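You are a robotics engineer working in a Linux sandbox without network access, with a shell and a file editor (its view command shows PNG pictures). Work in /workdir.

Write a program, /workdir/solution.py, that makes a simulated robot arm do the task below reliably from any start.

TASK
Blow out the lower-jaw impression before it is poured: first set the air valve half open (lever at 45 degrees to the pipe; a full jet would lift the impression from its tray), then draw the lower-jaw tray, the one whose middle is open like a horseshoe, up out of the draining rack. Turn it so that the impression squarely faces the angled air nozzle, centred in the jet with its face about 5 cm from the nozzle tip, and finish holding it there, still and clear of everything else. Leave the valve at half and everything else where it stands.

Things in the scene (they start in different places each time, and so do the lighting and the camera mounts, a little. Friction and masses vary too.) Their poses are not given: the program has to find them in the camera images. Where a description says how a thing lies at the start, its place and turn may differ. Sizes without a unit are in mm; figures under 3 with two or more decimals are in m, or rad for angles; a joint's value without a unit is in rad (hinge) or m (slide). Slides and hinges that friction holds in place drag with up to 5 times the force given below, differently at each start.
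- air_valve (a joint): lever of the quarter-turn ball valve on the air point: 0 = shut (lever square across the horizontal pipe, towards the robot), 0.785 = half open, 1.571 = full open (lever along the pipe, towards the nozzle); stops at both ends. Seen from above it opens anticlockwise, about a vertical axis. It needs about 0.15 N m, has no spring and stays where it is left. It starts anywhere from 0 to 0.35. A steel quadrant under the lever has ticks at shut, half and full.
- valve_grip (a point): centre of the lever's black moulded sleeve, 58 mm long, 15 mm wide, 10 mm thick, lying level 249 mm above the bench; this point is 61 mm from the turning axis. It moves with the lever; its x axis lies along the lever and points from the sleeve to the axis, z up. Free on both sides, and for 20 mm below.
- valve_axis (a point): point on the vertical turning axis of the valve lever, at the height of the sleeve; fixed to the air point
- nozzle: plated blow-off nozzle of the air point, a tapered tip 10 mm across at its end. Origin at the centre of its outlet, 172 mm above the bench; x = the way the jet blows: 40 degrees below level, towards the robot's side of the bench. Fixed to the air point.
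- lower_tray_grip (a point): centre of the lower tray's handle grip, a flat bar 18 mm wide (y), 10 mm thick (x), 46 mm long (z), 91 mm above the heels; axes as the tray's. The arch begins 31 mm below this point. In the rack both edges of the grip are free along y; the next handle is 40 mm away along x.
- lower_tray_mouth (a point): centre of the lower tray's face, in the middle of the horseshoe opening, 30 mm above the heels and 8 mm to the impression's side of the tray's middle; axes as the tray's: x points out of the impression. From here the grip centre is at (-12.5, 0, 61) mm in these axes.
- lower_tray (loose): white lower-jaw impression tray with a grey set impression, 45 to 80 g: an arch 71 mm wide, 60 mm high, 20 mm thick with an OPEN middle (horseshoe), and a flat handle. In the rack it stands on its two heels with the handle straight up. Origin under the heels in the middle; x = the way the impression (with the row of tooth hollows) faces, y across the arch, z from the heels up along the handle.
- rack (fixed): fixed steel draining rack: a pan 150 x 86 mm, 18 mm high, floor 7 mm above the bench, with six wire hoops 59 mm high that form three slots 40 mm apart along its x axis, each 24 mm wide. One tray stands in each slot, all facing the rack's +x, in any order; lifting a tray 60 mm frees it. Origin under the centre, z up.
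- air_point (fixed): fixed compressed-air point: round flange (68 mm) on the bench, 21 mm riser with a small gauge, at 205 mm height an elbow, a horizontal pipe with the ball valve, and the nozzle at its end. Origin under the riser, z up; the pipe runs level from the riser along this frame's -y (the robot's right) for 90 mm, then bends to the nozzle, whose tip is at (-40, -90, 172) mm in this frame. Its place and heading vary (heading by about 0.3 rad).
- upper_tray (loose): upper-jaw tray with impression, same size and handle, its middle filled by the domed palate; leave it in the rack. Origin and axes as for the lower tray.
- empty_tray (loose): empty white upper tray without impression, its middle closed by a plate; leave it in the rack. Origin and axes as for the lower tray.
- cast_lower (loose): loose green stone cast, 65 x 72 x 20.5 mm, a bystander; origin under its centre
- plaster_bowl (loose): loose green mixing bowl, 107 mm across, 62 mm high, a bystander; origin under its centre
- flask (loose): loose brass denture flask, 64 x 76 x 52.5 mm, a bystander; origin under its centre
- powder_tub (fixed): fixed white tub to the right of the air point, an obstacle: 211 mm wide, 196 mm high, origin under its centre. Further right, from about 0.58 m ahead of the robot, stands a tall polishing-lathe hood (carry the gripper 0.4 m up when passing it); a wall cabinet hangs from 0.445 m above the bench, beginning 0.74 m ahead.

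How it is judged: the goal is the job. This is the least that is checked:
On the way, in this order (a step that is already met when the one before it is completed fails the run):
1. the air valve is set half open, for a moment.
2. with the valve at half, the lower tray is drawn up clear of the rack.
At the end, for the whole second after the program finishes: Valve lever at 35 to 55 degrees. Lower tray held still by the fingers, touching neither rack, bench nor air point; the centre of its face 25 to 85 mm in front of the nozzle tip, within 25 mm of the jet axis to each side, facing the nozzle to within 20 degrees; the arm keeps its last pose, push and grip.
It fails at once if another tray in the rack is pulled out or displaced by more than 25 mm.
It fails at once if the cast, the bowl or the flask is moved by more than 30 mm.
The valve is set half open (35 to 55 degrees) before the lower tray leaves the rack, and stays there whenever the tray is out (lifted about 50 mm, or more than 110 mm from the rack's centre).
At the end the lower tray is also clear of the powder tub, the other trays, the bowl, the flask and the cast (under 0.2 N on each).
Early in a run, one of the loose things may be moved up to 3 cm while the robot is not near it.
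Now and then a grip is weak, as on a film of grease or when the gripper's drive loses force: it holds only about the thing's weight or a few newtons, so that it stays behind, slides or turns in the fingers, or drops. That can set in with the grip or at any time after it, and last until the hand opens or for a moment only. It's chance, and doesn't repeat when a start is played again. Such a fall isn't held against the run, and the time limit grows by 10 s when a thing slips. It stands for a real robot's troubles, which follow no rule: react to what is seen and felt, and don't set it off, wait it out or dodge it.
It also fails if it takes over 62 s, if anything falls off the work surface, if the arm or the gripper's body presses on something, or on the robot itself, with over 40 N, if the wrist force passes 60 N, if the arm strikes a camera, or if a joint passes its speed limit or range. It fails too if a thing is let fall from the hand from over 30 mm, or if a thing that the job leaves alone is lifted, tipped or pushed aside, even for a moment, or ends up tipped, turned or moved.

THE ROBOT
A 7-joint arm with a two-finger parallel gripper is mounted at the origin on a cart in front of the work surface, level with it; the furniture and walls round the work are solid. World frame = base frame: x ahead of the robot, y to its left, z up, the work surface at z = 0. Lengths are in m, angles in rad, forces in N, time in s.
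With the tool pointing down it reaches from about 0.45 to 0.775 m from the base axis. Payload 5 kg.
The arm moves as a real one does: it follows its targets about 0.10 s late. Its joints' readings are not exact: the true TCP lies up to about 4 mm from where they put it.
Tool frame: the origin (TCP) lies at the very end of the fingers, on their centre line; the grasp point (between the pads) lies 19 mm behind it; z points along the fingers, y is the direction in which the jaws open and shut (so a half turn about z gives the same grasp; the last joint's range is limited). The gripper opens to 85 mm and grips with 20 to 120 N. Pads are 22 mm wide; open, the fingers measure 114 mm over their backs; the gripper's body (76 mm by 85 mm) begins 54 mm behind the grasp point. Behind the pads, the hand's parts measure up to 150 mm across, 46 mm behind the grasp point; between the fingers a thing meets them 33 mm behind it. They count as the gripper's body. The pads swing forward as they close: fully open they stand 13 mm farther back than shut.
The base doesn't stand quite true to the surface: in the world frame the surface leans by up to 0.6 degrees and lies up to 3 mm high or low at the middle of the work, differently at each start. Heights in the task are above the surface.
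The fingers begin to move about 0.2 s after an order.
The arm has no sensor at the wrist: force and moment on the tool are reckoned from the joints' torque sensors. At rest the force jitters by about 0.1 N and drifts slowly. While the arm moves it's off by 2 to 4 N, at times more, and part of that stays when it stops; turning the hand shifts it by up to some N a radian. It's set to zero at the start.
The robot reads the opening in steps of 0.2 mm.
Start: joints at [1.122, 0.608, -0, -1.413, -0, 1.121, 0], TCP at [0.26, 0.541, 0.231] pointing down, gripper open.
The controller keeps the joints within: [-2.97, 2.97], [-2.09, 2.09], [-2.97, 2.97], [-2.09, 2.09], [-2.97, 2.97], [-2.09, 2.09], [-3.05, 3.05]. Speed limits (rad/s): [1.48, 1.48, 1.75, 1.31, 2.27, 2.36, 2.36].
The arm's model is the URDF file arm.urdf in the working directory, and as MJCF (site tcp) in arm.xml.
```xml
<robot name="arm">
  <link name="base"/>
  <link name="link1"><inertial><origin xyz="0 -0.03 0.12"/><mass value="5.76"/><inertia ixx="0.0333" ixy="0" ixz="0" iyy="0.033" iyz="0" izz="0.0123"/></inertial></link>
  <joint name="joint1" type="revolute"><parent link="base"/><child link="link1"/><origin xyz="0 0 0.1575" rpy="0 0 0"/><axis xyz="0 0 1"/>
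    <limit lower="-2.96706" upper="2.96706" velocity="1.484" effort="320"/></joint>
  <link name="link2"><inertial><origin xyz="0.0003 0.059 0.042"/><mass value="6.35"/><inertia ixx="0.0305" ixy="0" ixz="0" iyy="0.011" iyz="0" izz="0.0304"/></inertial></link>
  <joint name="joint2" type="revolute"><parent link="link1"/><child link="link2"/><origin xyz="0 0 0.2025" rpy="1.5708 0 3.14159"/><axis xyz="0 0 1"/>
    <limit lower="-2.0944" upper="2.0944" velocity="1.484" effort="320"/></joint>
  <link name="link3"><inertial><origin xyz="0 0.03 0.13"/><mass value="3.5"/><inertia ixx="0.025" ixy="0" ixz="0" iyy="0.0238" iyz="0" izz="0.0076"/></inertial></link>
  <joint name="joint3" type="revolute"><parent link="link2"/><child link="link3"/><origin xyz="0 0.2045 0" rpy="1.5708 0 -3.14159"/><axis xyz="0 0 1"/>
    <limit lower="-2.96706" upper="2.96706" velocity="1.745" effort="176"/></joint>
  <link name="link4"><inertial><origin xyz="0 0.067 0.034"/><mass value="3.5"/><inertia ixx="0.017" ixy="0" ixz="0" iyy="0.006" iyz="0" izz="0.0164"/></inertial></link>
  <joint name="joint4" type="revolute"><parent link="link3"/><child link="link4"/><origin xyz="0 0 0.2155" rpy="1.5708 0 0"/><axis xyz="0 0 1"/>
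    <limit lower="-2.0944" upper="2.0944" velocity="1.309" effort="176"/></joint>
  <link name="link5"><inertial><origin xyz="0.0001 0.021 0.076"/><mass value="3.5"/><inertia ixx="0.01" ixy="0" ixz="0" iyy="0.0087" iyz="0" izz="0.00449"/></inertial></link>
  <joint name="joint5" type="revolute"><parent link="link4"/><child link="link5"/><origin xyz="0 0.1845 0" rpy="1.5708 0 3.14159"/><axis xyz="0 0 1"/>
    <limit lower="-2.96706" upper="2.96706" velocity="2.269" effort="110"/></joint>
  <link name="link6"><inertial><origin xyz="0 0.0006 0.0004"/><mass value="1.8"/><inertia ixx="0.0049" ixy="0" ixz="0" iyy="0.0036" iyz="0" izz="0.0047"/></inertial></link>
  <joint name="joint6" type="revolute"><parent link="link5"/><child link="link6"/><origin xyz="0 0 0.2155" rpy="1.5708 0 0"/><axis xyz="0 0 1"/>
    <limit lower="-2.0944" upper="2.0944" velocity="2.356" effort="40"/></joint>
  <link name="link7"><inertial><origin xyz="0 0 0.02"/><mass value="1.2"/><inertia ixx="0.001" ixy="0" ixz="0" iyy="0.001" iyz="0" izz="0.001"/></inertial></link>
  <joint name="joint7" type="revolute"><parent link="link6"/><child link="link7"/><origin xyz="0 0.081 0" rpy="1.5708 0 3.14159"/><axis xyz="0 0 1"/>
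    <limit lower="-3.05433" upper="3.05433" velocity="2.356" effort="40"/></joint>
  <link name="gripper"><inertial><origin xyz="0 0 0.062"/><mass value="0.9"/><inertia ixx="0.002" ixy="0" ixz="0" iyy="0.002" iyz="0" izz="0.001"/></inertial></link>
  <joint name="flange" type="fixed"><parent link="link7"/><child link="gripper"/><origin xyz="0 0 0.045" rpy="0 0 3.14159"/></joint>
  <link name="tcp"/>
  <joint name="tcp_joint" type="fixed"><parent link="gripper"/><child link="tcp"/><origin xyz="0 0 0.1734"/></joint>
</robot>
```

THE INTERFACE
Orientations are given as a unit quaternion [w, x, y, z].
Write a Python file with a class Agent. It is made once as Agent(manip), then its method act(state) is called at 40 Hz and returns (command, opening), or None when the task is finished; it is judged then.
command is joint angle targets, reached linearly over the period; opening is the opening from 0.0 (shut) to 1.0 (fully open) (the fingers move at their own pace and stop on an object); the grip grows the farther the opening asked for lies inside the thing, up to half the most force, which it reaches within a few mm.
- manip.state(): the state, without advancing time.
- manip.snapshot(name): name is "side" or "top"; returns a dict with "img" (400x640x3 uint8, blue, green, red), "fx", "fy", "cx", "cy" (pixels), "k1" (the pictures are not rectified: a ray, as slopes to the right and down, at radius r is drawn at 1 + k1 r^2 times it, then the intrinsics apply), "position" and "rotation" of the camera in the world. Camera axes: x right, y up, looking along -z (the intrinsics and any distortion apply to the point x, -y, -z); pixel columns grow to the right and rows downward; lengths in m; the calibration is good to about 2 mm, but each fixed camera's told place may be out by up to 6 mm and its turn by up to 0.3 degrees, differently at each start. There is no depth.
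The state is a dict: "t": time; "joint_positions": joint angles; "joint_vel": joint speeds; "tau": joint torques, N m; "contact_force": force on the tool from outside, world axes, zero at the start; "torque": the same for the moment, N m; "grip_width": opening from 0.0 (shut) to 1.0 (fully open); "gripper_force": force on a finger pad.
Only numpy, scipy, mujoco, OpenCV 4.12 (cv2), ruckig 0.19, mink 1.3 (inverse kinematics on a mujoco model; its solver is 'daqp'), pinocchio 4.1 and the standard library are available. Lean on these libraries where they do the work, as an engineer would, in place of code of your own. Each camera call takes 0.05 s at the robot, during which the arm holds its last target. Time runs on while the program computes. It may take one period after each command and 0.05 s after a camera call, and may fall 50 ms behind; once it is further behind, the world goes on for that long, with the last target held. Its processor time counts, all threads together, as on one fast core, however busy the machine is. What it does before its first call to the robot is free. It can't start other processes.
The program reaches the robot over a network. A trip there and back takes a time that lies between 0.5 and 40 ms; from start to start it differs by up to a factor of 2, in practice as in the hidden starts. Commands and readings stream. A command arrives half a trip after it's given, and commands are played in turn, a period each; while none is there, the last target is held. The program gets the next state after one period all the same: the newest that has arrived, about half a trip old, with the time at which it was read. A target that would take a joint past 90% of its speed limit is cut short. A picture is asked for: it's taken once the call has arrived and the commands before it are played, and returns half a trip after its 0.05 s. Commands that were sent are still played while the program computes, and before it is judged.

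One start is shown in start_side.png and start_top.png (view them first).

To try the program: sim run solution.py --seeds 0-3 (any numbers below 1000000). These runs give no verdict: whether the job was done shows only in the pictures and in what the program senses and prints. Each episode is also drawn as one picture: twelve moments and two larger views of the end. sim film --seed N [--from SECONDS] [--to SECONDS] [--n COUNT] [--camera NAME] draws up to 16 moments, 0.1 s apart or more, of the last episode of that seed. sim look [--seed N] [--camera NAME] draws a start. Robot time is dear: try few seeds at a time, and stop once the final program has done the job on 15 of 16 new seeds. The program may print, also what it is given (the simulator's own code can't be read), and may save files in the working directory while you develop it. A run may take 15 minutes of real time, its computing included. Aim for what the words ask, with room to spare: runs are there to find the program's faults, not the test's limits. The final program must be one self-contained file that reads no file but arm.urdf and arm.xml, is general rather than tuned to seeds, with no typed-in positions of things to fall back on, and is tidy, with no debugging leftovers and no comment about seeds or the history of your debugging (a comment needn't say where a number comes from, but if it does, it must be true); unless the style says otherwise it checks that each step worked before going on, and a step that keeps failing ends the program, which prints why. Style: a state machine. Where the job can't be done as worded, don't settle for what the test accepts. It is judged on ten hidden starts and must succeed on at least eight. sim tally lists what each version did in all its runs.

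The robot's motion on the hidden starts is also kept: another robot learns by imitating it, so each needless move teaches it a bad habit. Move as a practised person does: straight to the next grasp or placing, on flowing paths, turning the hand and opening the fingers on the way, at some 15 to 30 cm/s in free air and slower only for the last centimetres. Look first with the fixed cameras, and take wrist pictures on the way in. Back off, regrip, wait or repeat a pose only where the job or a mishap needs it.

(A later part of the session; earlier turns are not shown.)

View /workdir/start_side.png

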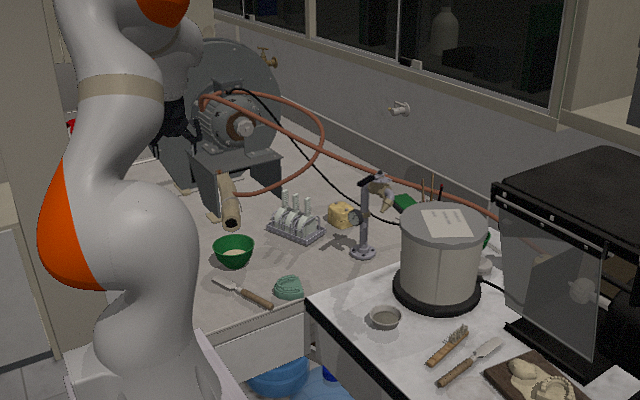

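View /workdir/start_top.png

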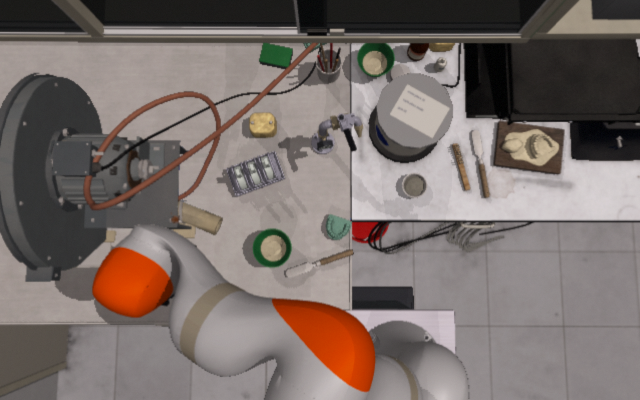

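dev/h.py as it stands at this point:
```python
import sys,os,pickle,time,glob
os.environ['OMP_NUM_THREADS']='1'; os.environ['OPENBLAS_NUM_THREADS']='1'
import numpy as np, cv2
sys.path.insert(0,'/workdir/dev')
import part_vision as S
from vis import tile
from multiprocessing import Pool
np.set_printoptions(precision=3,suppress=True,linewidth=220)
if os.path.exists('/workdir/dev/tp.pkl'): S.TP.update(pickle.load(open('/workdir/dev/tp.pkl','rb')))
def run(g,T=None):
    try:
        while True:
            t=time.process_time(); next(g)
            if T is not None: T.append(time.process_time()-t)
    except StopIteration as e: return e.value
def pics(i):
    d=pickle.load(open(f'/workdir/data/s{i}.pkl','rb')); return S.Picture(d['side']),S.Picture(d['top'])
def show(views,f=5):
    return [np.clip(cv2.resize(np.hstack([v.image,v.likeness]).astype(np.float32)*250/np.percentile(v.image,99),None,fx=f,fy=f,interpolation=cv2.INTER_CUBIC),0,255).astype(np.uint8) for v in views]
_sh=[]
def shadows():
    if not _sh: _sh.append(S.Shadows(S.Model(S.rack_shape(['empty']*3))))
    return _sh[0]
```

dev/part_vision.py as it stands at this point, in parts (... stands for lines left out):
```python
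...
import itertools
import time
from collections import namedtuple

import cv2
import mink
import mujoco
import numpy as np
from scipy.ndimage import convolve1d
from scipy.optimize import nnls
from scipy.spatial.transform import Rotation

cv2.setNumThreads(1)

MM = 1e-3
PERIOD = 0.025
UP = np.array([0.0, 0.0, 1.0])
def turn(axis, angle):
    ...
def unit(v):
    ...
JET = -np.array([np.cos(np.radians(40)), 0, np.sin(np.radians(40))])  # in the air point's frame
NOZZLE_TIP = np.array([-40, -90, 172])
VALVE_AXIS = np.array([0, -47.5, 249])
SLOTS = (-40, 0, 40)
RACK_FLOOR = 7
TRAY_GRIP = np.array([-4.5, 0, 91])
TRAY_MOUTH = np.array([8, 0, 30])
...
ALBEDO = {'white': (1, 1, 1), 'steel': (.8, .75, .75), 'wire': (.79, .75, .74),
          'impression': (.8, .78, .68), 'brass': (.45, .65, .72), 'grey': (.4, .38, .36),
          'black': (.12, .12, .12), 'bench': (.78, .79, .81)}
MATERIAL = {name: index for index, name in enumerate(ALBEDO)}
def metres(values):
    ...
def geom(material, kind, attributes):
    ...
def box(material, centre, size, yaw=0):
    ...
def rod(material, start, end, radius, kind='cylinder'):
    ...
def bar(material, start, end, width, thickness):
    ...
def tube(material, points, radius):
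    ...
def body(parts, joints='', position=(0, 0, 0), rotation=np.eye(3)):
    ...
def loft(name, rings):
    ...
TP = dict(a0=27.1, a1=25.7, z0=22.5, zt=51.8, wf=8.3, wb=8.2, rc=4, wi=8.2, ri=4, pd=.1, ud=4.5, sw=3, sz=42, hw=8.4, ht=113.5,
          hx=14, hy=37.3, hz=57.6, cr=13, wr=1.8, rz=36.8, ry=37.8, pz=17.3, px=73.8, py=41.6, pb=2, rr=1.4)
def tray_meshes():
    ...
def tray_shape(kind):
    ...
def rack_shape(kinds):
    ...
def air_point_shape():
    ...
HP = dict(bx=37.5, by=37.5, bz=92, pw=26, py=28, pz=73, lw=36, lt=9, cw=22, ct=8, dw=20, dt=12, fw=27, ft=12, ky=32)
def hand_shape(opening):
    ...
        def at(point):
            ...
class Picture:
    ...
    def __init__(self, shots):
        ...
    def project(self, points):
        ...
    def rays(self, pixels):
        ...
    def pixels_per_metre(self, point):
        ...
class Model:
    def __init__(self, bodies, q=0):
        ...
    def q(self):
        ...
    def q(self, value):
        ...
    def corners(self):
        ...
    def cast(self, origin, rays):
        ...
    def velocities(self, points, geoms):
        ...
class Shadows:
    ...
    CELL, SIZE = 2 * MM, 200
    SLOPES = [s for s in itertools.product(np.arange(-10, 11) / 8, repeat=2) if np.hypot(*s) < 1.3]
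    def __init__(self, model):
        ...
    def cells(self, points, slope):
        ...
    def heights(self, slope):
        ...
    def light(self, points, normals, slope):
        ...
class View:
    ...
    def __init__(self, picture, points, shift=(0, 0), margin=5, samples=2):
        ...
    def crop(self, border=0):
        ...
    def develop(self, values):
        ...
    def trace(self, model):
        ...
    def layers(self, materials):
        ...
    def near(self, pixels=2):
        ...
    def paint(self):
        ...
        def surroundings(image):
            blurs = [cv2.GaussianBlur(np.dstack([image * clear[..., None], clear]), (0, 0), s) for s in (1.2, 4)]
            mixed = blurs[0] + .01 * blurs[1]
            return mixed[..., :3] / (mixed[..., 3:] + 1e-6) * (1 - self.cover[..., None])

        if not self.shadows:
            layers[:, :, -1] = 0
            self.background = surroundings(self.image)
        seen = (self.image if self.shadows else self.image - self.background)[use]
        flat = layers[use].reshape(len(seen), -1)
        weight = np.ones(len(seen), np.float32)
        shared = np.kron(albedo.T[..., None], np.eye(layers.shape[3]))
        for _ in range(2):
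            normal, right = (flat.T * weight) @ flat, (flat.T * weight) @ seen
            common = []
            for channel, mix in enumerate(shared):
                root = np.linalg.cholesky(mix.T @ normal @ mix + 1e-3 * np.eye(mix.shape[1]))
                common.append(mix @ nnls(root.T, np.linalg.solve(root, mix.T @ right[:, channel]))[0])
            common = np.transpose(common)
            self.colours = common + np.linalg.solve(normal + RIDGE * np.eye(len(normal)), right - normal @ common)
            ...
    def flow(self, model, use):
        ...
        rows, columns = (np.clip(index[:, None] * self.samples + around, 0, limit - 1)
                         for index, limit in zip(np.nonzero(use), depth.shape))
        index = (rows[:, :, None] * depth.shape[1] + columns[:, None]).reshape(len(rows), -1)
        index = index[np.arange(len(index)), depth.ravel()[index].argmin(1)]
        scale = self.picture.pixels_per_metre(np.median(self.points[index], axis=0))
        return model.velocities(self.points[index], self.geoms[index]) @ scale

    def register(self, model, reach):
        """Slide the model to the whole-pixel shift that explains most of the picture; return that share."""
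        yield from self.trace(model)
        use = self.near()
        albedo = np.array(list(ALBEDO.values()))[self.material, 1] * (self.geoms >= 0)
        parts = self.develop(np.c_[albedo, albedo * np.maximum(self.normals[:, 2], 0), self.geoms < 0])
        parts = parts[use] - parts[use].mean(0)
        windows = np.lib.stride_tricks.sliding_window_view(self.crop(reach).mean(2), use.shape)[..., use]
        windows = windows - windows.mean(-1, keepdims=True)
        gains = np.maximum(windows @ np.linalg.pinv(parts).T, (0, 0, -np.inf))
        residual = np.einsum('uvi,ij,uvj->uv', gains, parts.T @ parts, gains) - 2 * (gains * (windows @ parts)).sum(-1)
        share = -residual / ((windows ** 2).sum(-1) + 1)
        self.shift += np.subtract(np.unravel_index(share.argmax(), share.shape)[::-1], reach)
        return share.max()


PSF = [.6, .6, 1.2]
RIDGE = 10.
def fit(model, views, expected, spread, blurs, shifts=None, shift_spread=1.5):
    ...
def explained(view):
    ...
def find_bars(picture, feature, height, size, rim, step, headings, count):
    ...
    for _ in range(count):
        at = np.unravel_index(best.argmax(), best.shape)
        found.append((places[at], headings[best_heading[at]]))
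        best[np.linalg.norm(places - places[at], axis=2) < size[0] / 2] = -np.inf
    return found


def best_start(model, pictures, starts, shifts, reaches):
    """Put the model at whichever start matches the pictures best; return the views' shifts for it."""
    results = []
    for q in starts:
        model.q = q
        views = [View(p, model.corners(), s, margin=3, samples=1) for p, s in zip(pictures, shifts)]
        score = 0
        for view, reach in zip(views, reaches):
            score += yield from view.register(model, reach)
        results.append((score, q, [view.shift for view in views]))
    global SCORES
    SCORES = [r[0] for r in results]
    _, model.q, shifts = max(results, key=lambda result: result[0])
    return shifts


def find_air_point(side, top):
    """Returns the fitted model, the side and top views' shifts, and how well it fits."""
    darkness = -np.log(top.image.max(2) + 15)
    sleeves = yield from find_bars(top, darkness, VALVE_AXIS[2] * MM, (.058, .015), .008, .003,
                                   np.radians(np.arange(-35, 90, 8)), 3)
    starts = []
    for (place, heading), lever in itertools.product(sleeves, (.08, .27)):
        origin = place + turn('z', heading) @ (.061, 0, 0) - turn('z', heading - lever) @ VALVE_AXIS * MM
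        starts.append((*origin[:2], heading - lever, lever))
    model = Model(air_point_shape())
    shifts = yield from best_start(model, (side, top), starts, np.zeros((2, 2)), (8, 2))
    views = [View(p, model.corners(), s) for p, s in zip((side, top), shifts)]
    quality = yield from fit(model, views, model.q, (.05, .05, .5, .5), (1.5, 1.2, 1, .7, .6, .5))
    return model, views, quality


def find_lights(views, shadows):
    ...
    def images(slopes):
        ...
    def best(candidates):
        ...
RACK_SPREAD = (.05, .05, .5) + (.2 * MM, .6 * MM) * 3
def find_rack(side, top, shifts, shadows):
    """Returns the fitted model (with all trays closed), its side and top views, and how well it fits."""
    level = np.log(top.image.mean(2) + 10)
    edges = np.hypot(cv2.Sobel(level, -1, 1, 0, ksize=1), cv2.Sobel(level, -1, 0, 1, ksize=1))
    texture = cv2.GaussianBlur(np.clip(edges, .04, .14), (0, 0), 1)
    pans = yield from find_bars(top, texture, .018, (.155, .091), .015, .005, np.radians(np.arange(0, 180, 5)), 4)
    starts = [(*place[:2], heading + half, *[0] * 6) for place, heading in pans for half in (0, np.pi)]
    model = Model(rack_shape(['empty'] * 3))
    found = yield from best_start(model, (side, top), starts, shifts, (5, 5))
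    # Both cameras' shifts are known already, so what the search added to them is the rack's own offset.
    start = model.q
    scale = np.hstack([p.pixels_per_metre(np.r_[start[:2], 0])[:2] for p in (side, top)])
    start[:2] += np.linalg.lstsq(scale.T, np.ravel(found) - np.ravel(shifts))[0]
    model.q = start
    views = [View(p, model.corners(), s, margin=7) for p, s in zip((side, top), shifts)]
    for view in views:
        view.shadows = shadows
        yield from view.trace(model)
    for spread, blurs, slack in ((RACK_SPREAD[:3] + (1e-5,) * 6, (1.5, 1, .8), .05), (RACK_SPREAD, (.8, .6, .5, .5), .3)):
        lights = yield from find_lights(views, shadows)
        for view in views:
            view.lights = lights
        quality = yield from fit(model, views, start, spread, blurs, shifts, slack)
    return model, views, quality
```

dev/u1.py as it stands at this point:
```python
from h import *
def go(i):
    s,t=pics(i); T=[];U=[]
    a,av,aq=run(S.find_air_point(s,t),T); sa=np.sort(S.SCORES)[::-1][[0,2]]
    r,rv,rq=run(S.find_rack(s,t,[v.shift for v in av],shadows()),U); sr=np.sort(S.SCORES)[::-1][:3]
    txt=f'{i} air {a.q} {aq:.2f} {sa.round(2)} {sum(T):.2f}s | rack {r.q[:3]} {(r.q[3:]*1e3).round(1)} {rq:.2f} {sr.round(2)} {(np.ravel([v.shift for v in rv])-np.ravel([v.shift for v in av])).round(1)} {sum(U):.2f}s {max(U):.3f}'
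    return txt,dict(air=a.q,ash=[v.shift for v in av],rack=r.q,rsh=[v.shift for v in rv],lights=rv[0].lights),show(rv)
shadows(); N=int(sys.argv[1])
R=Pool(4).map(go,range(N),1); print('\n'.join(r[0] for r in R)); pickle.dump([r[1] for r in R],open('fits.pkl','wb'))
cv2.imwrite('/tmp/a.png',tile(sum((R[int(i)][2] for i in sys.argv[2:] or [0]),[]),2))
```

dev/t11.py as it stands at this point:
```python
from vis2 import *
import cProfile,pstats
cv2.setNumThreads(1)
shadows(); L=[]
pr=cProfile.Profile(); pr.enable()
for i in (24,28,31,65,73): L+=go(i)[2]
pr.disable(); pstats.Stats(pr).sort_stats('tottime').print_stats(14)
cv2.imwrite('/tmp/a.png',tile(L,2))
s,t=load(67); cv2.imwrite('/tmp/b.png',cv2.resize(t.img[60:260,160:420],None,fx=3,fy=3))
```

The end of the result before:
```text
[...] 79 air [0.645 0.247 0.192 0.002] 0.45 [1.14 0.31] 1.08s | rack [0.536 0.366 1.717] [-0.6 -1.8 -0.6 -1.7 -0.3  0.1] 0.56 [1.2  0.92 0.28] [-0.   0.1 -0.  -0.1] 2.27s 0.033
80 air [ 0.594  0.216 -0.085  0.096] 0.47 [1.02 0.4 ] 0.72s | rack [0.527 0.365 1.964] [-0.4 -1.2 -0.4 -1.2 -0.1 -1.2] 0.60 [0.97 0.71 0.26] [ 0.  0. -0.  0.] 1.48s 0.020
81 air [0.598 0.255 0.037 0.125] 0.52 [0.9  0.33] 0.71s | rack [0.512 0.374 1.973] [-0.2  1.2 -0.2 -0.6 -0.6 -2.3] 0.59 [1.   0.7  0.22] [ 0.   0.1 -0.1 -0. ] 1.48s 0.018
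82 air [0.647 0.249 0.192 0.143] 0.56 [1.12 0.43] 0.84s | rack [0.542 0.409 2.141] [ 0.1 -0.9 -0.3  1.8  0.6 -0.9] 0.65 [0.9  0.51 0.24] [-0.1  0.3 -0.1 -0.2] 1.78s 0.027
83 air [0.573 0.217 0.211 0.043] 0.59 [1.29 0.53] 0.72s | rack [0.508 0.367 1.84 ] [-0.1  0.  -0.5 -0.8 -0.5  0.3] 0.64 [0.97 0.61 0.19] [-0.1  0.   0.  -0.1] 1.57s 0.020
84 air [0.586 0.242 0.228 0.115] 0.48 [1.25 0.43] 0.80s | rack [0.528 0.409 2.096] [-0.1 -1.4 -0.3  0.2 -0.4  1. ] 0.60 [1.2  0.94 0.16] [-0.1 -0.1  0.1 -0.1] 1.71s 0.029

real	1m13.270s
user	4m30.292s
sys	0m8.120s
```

```bash
cd /workdir/dev; python - <<'E'
s=open('part_vision.py').read()
s=s.replace('''    def register(self, model, reach):
        """Slide the model to the whole-pixel shift that explains most of the picture; return that share."""''','''    def match(self, model, reach):
        """The share of the picture's contrast that the model explains, for each further shift within reach."""''')
s=s.replace('''        share = -residual / ((windows ** 2).sum(-1) + 1)
        self.shift += np.subtract(np.unravel_index(share.argmax(), share.shape)[::-1], reach)
        return share.max()
''','''        return (-residual / ((windows ** 2).sum(-1) + 1)).T
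''')
a=s.index('def best_start'); b=s.index('def find_air_point')
s=s[:a]+s[b:]
a=s.index("    starts = []\n    for (place, heading), lever"); b=s.index("    views = [View(p, model.corners(), s) for p, s in zip((side, top), shifts)]")
s=s[:a]+'''    model, trials = Model(air_point_shape()), []
    for (place, heading), lever in itertools.product(sleeves, (.08, .27)):
        origin = place + turn('z', heading) @ (.061, 0, 0) - turn('z', heading - lever) @ VALVE_AXIS * MM
        model.q = *origin[:2], heading - lever, lever
        score, shifts = 0, []
        for picture, reach in ((side, 8), (top, 2)):
            shares = yield from View(picture, model.corners(), margin=3, samples=1).match(model, reach)
            score += shares.max()
            shifts.append(np.subtract(np.unravel_index(shares.argmax(), shares.shape), reach))
        trials.append((score, model.q, shifts))
    _, model.q, shifts = max(trials, key=lambda trial: trial[0])
'''+s[b:]
a=s.index("    starts = [(*place[:2], heading + half"); b=s.index("    views = [View(p, model.corners(), s, margin=7)")
s=s[:a]+'''    model, trials = Model(rack_shape(['empty'] * 3)), []
    offsets = np.mgrid[-24:25, -24:25].reshape(2, -1).T * MM
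    for place, heading in pans:
        model.q = *place[:2], heading, *[0] * 6
        scores = 0
        for picture, shift in zip((side, top), shifts):
            shares = yield from View(picture, model.corners(), shift, margin=3, samples=1).match(model, 9)
            scores += map_coordinates(shares, (offsets @ picture.pixels_per_metre(place)[:2]).T + 9, order=1)
            yield
        trials.append((scores.max(), np.r_[place[:2] + offsets[scores.argmax()], model.q[2:]]))
    model.q = start = max(trials, key=lambda trial: trial[0])[1]
'''+s[b:]
s=s.replace("import convolve1d","import convolve1d, map_coordinates")
open('part_vision.py','w').write(s)
s=open('u1.py').read()
s=s.replace("; sa=np.sort(S.SCORES)[::-1][[0,2]]","").replace("; sr=np.sort(S.SCORES)[::-1][:3]","").replace(" {sa.round(2)}","").replace(" {sr.round(2)}","")
open('u1.py','w').write(s)
E
time python u1.py 85 20 31 65 74 > /tmp/o.txt; grep -E '^(20|31|65|74|44|11) ' /tmp/o.txt; grep -oE '\] 0\.[0-9]+ \[' /tmp/o.txt | sort | head -5
cat > u2.py <<'E'
# residual against the all-closed model, around both gaps
from h import *
F=pickle.load(open('fits.pkl','rb')); shadows()
def go(i):
    f=F[i]; s,t=pics(i); m=S.Model(S.rack_shape(['empty']*3),f['rack']); v=S.View(s,m.corners(),f['rsh'][0],margin=7,samples=3); v.shadows=shadows(); v.lights=f['lights']
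    run(v.trace(m)); v.paint(); q=f['rack']; R=S.turn('z',q[2]); out=[]
    c=(s.project(np.r_[q[:2],0]+R@[.010,.012,.040])+v.shift-v.low).round().astype(int); sl=np.s_[c[1]-12:c[1]+12,c[0]-14:c[0]+13]
    T=np.median(v.image[sl],(0,1)); a=(v.image[sl]/T-1)*200+120; e=(v.image-v.likeness)[sl]/T*330+128
    im=np.clip(cv2.resize(np.hstack([a,e]).astype(np.float32),None,fx=7,fy=7,interpolation=cv2.INTER_NEAREST),0,255).astype(np.uint8); cv2.putText(im,str(i),(2,16),0,.6,(0,0,255),2); return im
cv2.imwrite('/tmp/b.png',tile(Pool(4).map(go,range(40)),5))
E
python u2.py
```

View /tmp/b.png

```text
11 air [ 0.583  0.21  -0.056  0.181] 0.49 1.24s | rack [0.491 0.384 1.719] [ 0.2 -0.5 -0.4  1.5  0.3  0.3] 0.49 [ 0.1  0.5 -0.2 -0.1] 1.51s 0.034
20 air [0.573 0.231 0.061 0.239] 0.49 1.01s | rack [0.506 0.388 1.931] [-0.6 -2.5 -0.6 -2.6 -0.  -0.7] 0.40 [-0.2 -0.1  0.1 -0.2] 2.32s 0.029
31 air [0.621 0.247 0.091 0.206] 0.55 0.72s | rack [0.534 0.367 1.924] [ 0.4 -1.3  0.2 -2.3  0.8 -2. ] 0.40 [-0.   0.1 -0.  -0. ] 2.23s 0.053
44 air [ 0.623  0.232 -0.056  0.28 ] 0.49 1.24s | rack [0.497 0.377 2.136] [ 0.3  1.8 -0.8  1.3  0.  -0. ] 0.57 [-0.1  0.   0.  -0.1] 1.70s 0.098
65 air [0.541 0.218 0.106 0.346] 0.52 0.79s | rack [0.493 0.39  1.796] [ 0.4 -1.7  0.4 -0.9 -0.5 -2.7] 0.39 [-0.3  0.1  0.1 -0.3] 2.16s 0.047
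74 air [0.593 0.24  0.013 0.134] 0.50 1.09s | rack [0.534 0.389 1.995] [-0.3  0.2 -0.3 -0.9  0.4  1.1] 0.44 [-0.2 -0.1  0.1 -0.1] 1.43s 0.032
] 0.21 [
] 0.39 [
] 0.39 [
] 0.40 [
] 0.40 [

real	1m6.214s
user	4m5.409s
sys	0m7.964s
```

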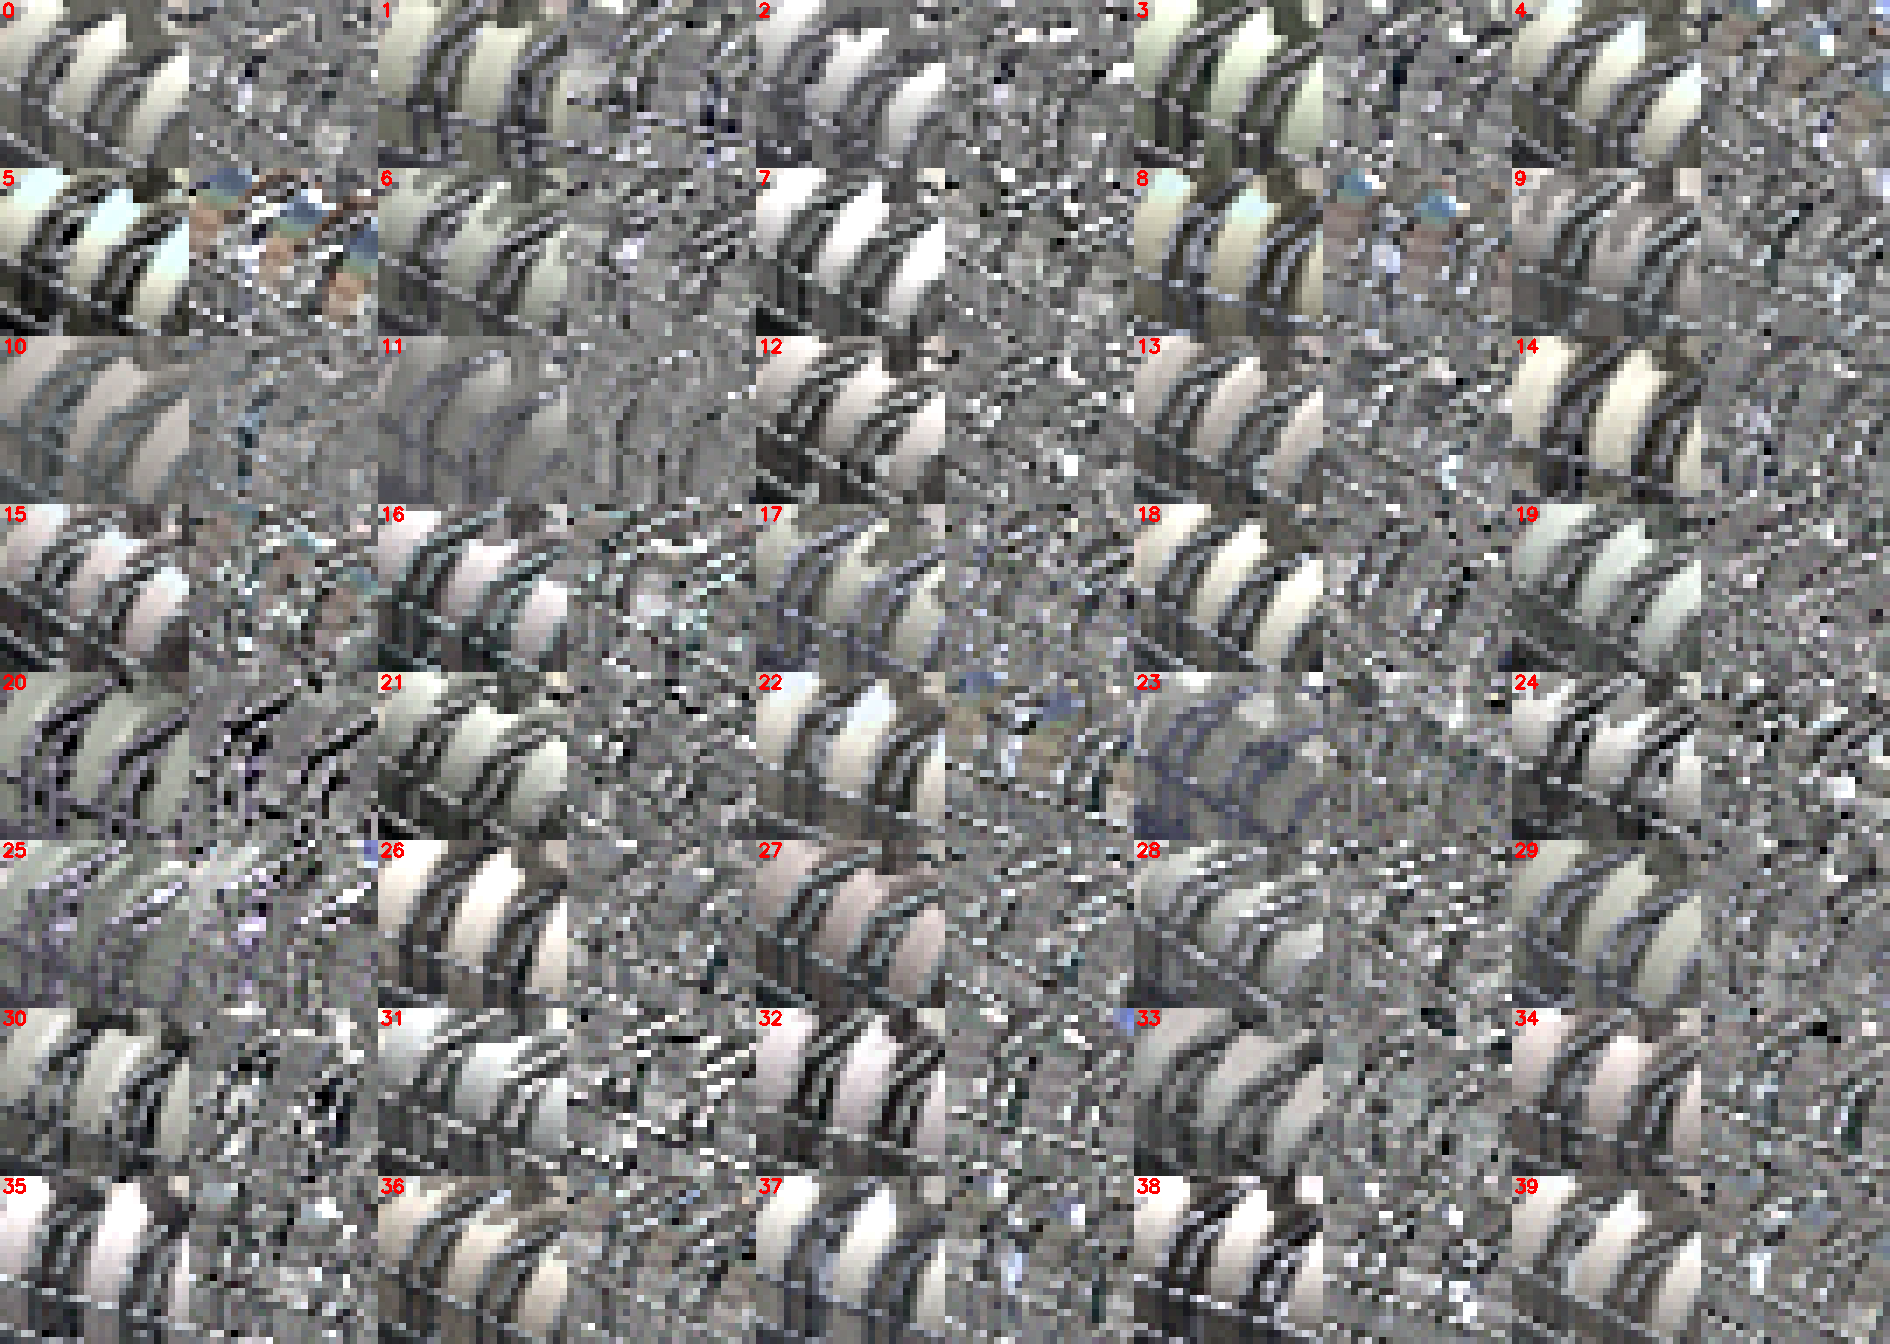

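```bash
cd /workdir/dev; grep -E '\] 0\.[23][0-9] \[' /tmp/o.txt; python - <<'E'
s=open('part_vision.py').read()
s=s.replace("""            common = []
            for channel, mix in enumerate(shared):
                root = np.linalg.cholesky(mix.T @ normal @ mix + 1e-3 * np.eye(mix.shape[1]))
                common.append(mix @ nnls(root.T, np.linalg.solve(root, mix.T @ right[:, channel]))[0])
            common = np.transpose(common)
""","""            self.lamps = np.empty((layers.shape[3], 3))
            for channel, mix in enumerate(shared):
                root = np.linalg.cholesky(mix.T @ normal @ mix + 1e-3 * np.eye(mix.shape[1]))
                self.lamps[:, channel] = nnls(root.T, np.linalg.solve(root, mix.T @ right[:, channel]))[0]
            common = (albedo[:, None] * self.lamps).reshape(-1, 3)
""")
open('part_vision.py','w').write(s)
E
cat > u3.py <<'E'
from h import *
import itertools
F=pickle.load(open('fits.pkl','rb')); shadows()
ORD=list(itertools.permutations(['lower','upper','empty']))
def go(i):
    f=F[i]; s,t=pics(i); m=S.Model(S.rack_shape(['empty']*3),f['rack']); v=S.View(s,m.corners(),f['rsh'][0],margin=7,samples=2); v.shadows=shadows(); v.lights=f['lights']
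    run(v.trace(m)); v.paint(); q=f['rack']; R=S.turn('z',q[2])
    C=np.array(list(S.ALBEDO.values()))[:,None]*v.lamps; C[v.materials]=v.colours.reshape(len(v.materials),-1,3)
    box=np.array(list(itertools.product((-.05,.03),(-.022,.022),(.007,.052))))@R.T+np.r_[q[:2],0]
    w=S.View(s,box,v.shift,margin=3,samples=3); w.shadows=shadows(); w.lights=v.lights; out=[]
    for o in [('empty',)*3]+ORD:
        m=S.Model(S.rack_shape(o),q); run(w.trace(m)); Ly=w.layers(range(8))
        floor=(w.material==1)&(w.normals[:,2]>.9)
        out.append(dict(L=Ly[:,:,[0,1,2,3,7]],S=np.einsum('hwmk,mkc->hwc',Ly,C),floor=w.develop(floor)[...,0],flow=w.flow(m,np.ones(w.cover.shape,bool))))
    return dict(img=w.image,H=out,C=C,lamps=v.lamps,cover=w.cover,q=q,low=w.low,shift=w.shift)
pickle.dump(Pool(4).map(go,range(len(F)),1),open('hyp.pkl','wb'))
E
time python u3.py
cat > u4.py <<'E'
from h import *
import itertools
D=pickle.load(open('hyp.pkl','rb')); ORD=list(itertools.permutations('LUE'))
Y=np.array([.114,.587,.299])
def blur(a,s): return cv2.GaussianBlur(a.astype(np.float32),(0,0),s)
def score(d):
    T=(d['C'][0,0]+.6*d['C'][0,1])@Y; lit=d['lamps'][2:].sum(0)@Y
    Ss=np.array([h['S'] for h in d['H'][1:]]); diff=np.ptp(Ss@Y,axis=0)+20*np.ptp([h['floor'] for h in d['H']],axis=0)
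    use=diff>3; out=[]
    for h in d['H'][1:]:
        e=d['img']-h['S']; ey=e@Y; g=np.hypot(*np.gradient(h['S']@Y))
        wire=h['L'][:,:,2,0].clip(0); fl=h['floor'].clip(0)
        var=4**2+(.2*lit*wire)**2+(.25*lit*fl)**2+(.35*g)**2
        ll=-(2.5*np.log1p(ey**2/var/4)+.5*np.log(var))
        ec=np.dstack([blur(e[...,0]-ey,.8),blur(e[...,2]-ey,.8)]); ec-=np.median(ec,(0,1))
        ll-=.3*2.5*np.log1p(ec**2/1.5**2/4).sum(2)
        out.append(ll[use].sum())
    return np.array(out)
if __name__=='__main__':
  for i,d in enumerate(D):
    s=score(d); s-=s.max(); slot=[max(s[k] for k,o in enumerate(ORD) if o[j]=='L') for j in range(3)]
    print(i,''.join(ORD[s.argmax()]),'margin %.1f'%-np.sort(slot)[1],'h %.2f'%d['q'][2],s.round(0),end='\n' if i%2 else '\t|  ')
E
python u4.py
```

```text
34 air [ 0.626  0.35  -0.096  0.091] 0.48 1.15s | rack [0.492 0.407 1.997] [ 0.1 -1.8  0.3  1.1  0.2  0.8] 0.39 [ 0.   0.2 -0.1 -0. ] 2.26s 0.033
65 air [0.541 0.218 0.106 0.346] 0.52 0.79s | rack [0.493 0.39  1.796] [ 0.4 -1.7  0.4 -0.9 -0.5 -2.7] 0.39 [-0.3  0.1  0.1 -0.3] 2.16s 0.047
73 air [ 0.674  0.245  0.287 -0.015] 0.54 1.10s | rack [0.502 0.381 2.123] [ 0.3  0.2 -0.5 -0.3 -0.5 -1.6] 0.21 [ 1.   1.1 -1.   0.7] 1.36s 0.047
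0 EUL margin 63.9 h 1.71 [-229. -235. -196. -142.  -64.    0.]	|  1 ULE margin 38.1 h 2.13 [ -87. -112.    0.  -38.  -98. -111.]
2 UEL margin 25.7 h 1.74 [-200. -205.  -26.    0. -229. -197.]	|  3 LEU margin 252.8 h 1.96 [ -32.    0. -255. -253. -341. -370.]
4 ULE margin 47.1 h 1.73 [-172. -162.    0.  -47.  -25.  -81.]	|  5 EUL margin 63.7 h 1.83 [-170. -185. -146.  -97.  -64.    0.]
6 UEL margin 53.1 h 1.87 [-137. -148.  -53.    0. -201. -137.]	|  7 LUE margin 248.2 h 1.80 [   0.   -0. -248. -257. -323. -330.]
8 UEL margin 66.3 h 2.05 [-189. -157.  -66.    0. -140. -106.]	|  9 ELU margin 68.0 h 2.04 [-212. -185. -135. -175.    0.  -68.]
10 UEL margin 93.4 h 1.77 [-216. -203.  -93.    0. -132.  -49.]	|  11 LUE margin 380.1 h 1.72 [   0.  -14. -387. -386. -389. -380.]
12 ULE margin 89.5 h 1.79 [-218. -221.    0.  -89. -180. -270.]	|  13 ELU margin 104.4 h 1.82 [-268. -272. -123. -232.    0. -104.]
14 UEL margin 58.9 h 2.08 [-198. -176.  -59.    0. -162. -125.]	|  15 EUL margin 34.6 h 1.72 [-55. -80. -38.  -1. -35.   0.]
16 ULE margin 52.4 h 1.86 [-150. -157.    0.  -52. -271. -318.]	|  17 LUE margin 262.7 h 1.86 [   0.  -10. -263. -291. -405. -423.]
18 LUE margin 333.8 h 1.73 [   0.   -8. -334. -342. -412. -418.]	|  19 ULE margin 21.4 h 1.73 [-238. -240.    0.  -21. -148. -173.]
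20 UEL margin 68.3 h 1.93 [ -89.  -68.  -69.    0. -169. -121.]	|  21 LEU margin 190.0 h 1.74 [  -0.    0. -190. -199. -365. -380.]
22 EUL margin 37.2 h 1.99 [ -37.  -82. -129. -114.  -58.    0.]	|  23 LUE margin 274.6 h 1.75 [   0.   -9. -297. -275. -456. -418.]
24 ELU margin 72.0 h 1.93 [-115. -121. -106. -185.    0.  -72.]	|  25 UEL margin 69.1 h 1.88 [-159. -154.  -69.    0. -191. -127.]
26 LUE margin 176.7 h 2.01 [   0.  -20. -177. -191. -275. -269.]	|  27 ULE margin 1.7 h 1.85 [  -5.   -2.    0.  -39.  -86. -129.]
28 LEU margin 250.0 h 1.72 [ -12.    0. -250. -258. -327. -346.]	|  29 LUE margin 351.4 h 1.81 [   0.   -1. -351. -382. -421. -456.]
30 ELU margin 29.0 h 1.97 [-232. -268. -394. -458.    0.  -29.]	|  31 LEU margin 183.0 h 1.92 [ -33.    0. -202. -183. -423. -437.]
32 LEU margin 57.3 h 2.04 [-21.   0. -67. -57. -83. -94.]	|  33 LEU margin 94.5 h 1.82 [ -10.    0.  -95. -108. -422. -444.]
34 EUL margin 37.9 h 2.00 [-38. -78. -90. -92. -38.   0.]	|  35 ELU margin 63.9 h 2.12 [-91. -64.  -2. -68.   0. -93.]
36 LUE margin 186.0 h 1.88 [   0.   -5. -186. -204. -315. -328.]	|  37 EUL margin 85.3 h 2.01 [-137. -163. -209. -150.  -85.    0.]
38 ULE margin 80.9 h 1.98 [-149. -151.    0.  -81. -109. -188.]	|  39 UEL margin 98.9 h 1.83 [-178. -171.  -99.    0. -149.  -57.]
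40 EUL margin 39.9 h 1.72 [-237. -246. -161. -135.  -40.    0.]	|  41 LUE margin 140.4 h 2.07 [   0.  -53. -143. -140. -265. -210.]
42 ELU margin 24.9 h 2.01 [ -52.  -25. -122. -152.    0.  -57.]	|  43 ELU margin 86.1 h 2.08 [-181. -158.  -98. -160.    0.  -86.]
44 LEU margin 80.1 h 2.14 [  -4.    0. -100.  -80. -226. -210.]	|  45 ULE margin 83.5 h 2.07 [-153. -206.    0.  -84. -181. -211.]
46 ELU margin 33.6 h 1.98 [-54. -34. -37. -62.   0. -45.]	|  47 ULE margin 18.0 h 1.75 [-186. -186.    0.  -18. -170. -189.]
48 LEU margin 57.7 h 2.01 [ -40.    0.  -61.  -84.  -58. -121.]	|  49 EUL margin 59.6 h 1.97 [-118. -132. -139.  -93.  -60.    0.]
50 LEU margin 137.2 h 2.14 [ -23.    0. -153. -149. -137. -156.]	|  51 LEU margin 129.0 h 1.80 [  -2.    0. -129. -165. -170. -207.]
52 ULE margin 104.5 h 1.70 [-389. -397.    0. -105. -226. -333.]	|  53 ELU margin 45.3 h 2.12 [ -52.  -78.  -87. -159.    0.  -45.]
54 ULE margin 120.6 h 1.96 [-137. -183.    0. -121. -189. -265.]	|  55 LEU margin 263.7 h 1.80 [ -13.    0. -273. -264. -475. -477.]
56 ELU margin 43.9 h 2.03 [-103.  -68. -152. -161.    0.  -44.]	|  57 ELU margin 85.5 h 1.85 [-220. -213. -121. -203.    0.  -86.]
58 UEL margin 63.8 h 1.79 [-171. -162.  -64.    0. -275. -213.]	|  59 ELU margin 51.3 h 1.87 [-116. -112. -121. -170.    0.  -51.]
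60 LUE margin 246.0 h 2.14 [   0.  -11. -283. -263. -277. -246.]	|  61 ELU margin 88.1 h 2.02 [-194. -188. -136. -217.    0.  -88.]
62 ULE margin 46.4 h 1.82 [-234. -231.    0.  -46.  -86. -136.]	|  63 EUL margin 58.2 h 1.93 [-205. -201. -281. -218.  -58.    0.]
64 LUE margin 275.1 h 1.84 [   0.   -7. -275. -284. -283. -286.]	|  65 LEU margin 292.5 h 1.80 [  -5.    0. -293. -300. -422. -432.]
66 UEL margin 91.2 h 1.98 [-238. -238.  -91.    0. -211. -120.]	|  67 UEL margin 56.3 h 1.83 [-149. -155.  -56.    0. -300. -233.]
68 ELU margin 66.2 h 2.14 [-140. -107. -203. -237.    0.  -66.]	|  69 LUE margin 145.8 h 2.03 [   0.  -26. -146. -158. -276. -263.]
70 LEU margin 143.1 h 2.13 [ -21.    0. -143. -159. -240. -278.]	|  71 UEL margin 39.8 h 1.98 [-71. -42. -40.   0. -85. -73.]
72 UEL margin 58.3 h 1.75 [-146. -143.  -58.    0. -199. -142.]	|  73 LEU margin 19.1 h 2.12 [-17.   0. -22. -19. -45. -59.]
74 LUE margin 5.9 h 2.00 [  0. -30. -53. -64. -25.  -6.]	|  75 UEL margin 70.6 h 2.01 [-197. -140.  -71.    0. -214. -200.]
76 ELU margin 30.0 h 2.02 [-213. -222. -381. -420.    0.  -30.]	|  77 LUE margin 182.5 h 1.85 [   0.   -4. -196. -182. -389. -372.]
78 ELU margin 65.7 h 2.07 [-83. -66.  -3. -68.   0. -82.]	|  79 ELU margin 33.7 h 1.72 [-169. -169. -101. -140.    0.  -34.]
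80 LUE margin 240.2 h 1.96 [   0.  -34. -240. -292. -417. -435.]	|  81 LUE margin 160.9 h 1.97 [   0.  -14. -161. -200. -281. -307.]
82 EUL margin 101.7 h 2.14 [-141. -154. -122.  -33. -102.    0.]	|  83 LEU margin 292.1 h 1.84 [  -4.    0. -292. -327. -346. -385.]
84 LUE margin 141.8 h 2.10 [   0.  -24. -145. -142. -218. -190.]	|  

real	0m18.362s
user	0m51.622s
sys	0m4.970s
```

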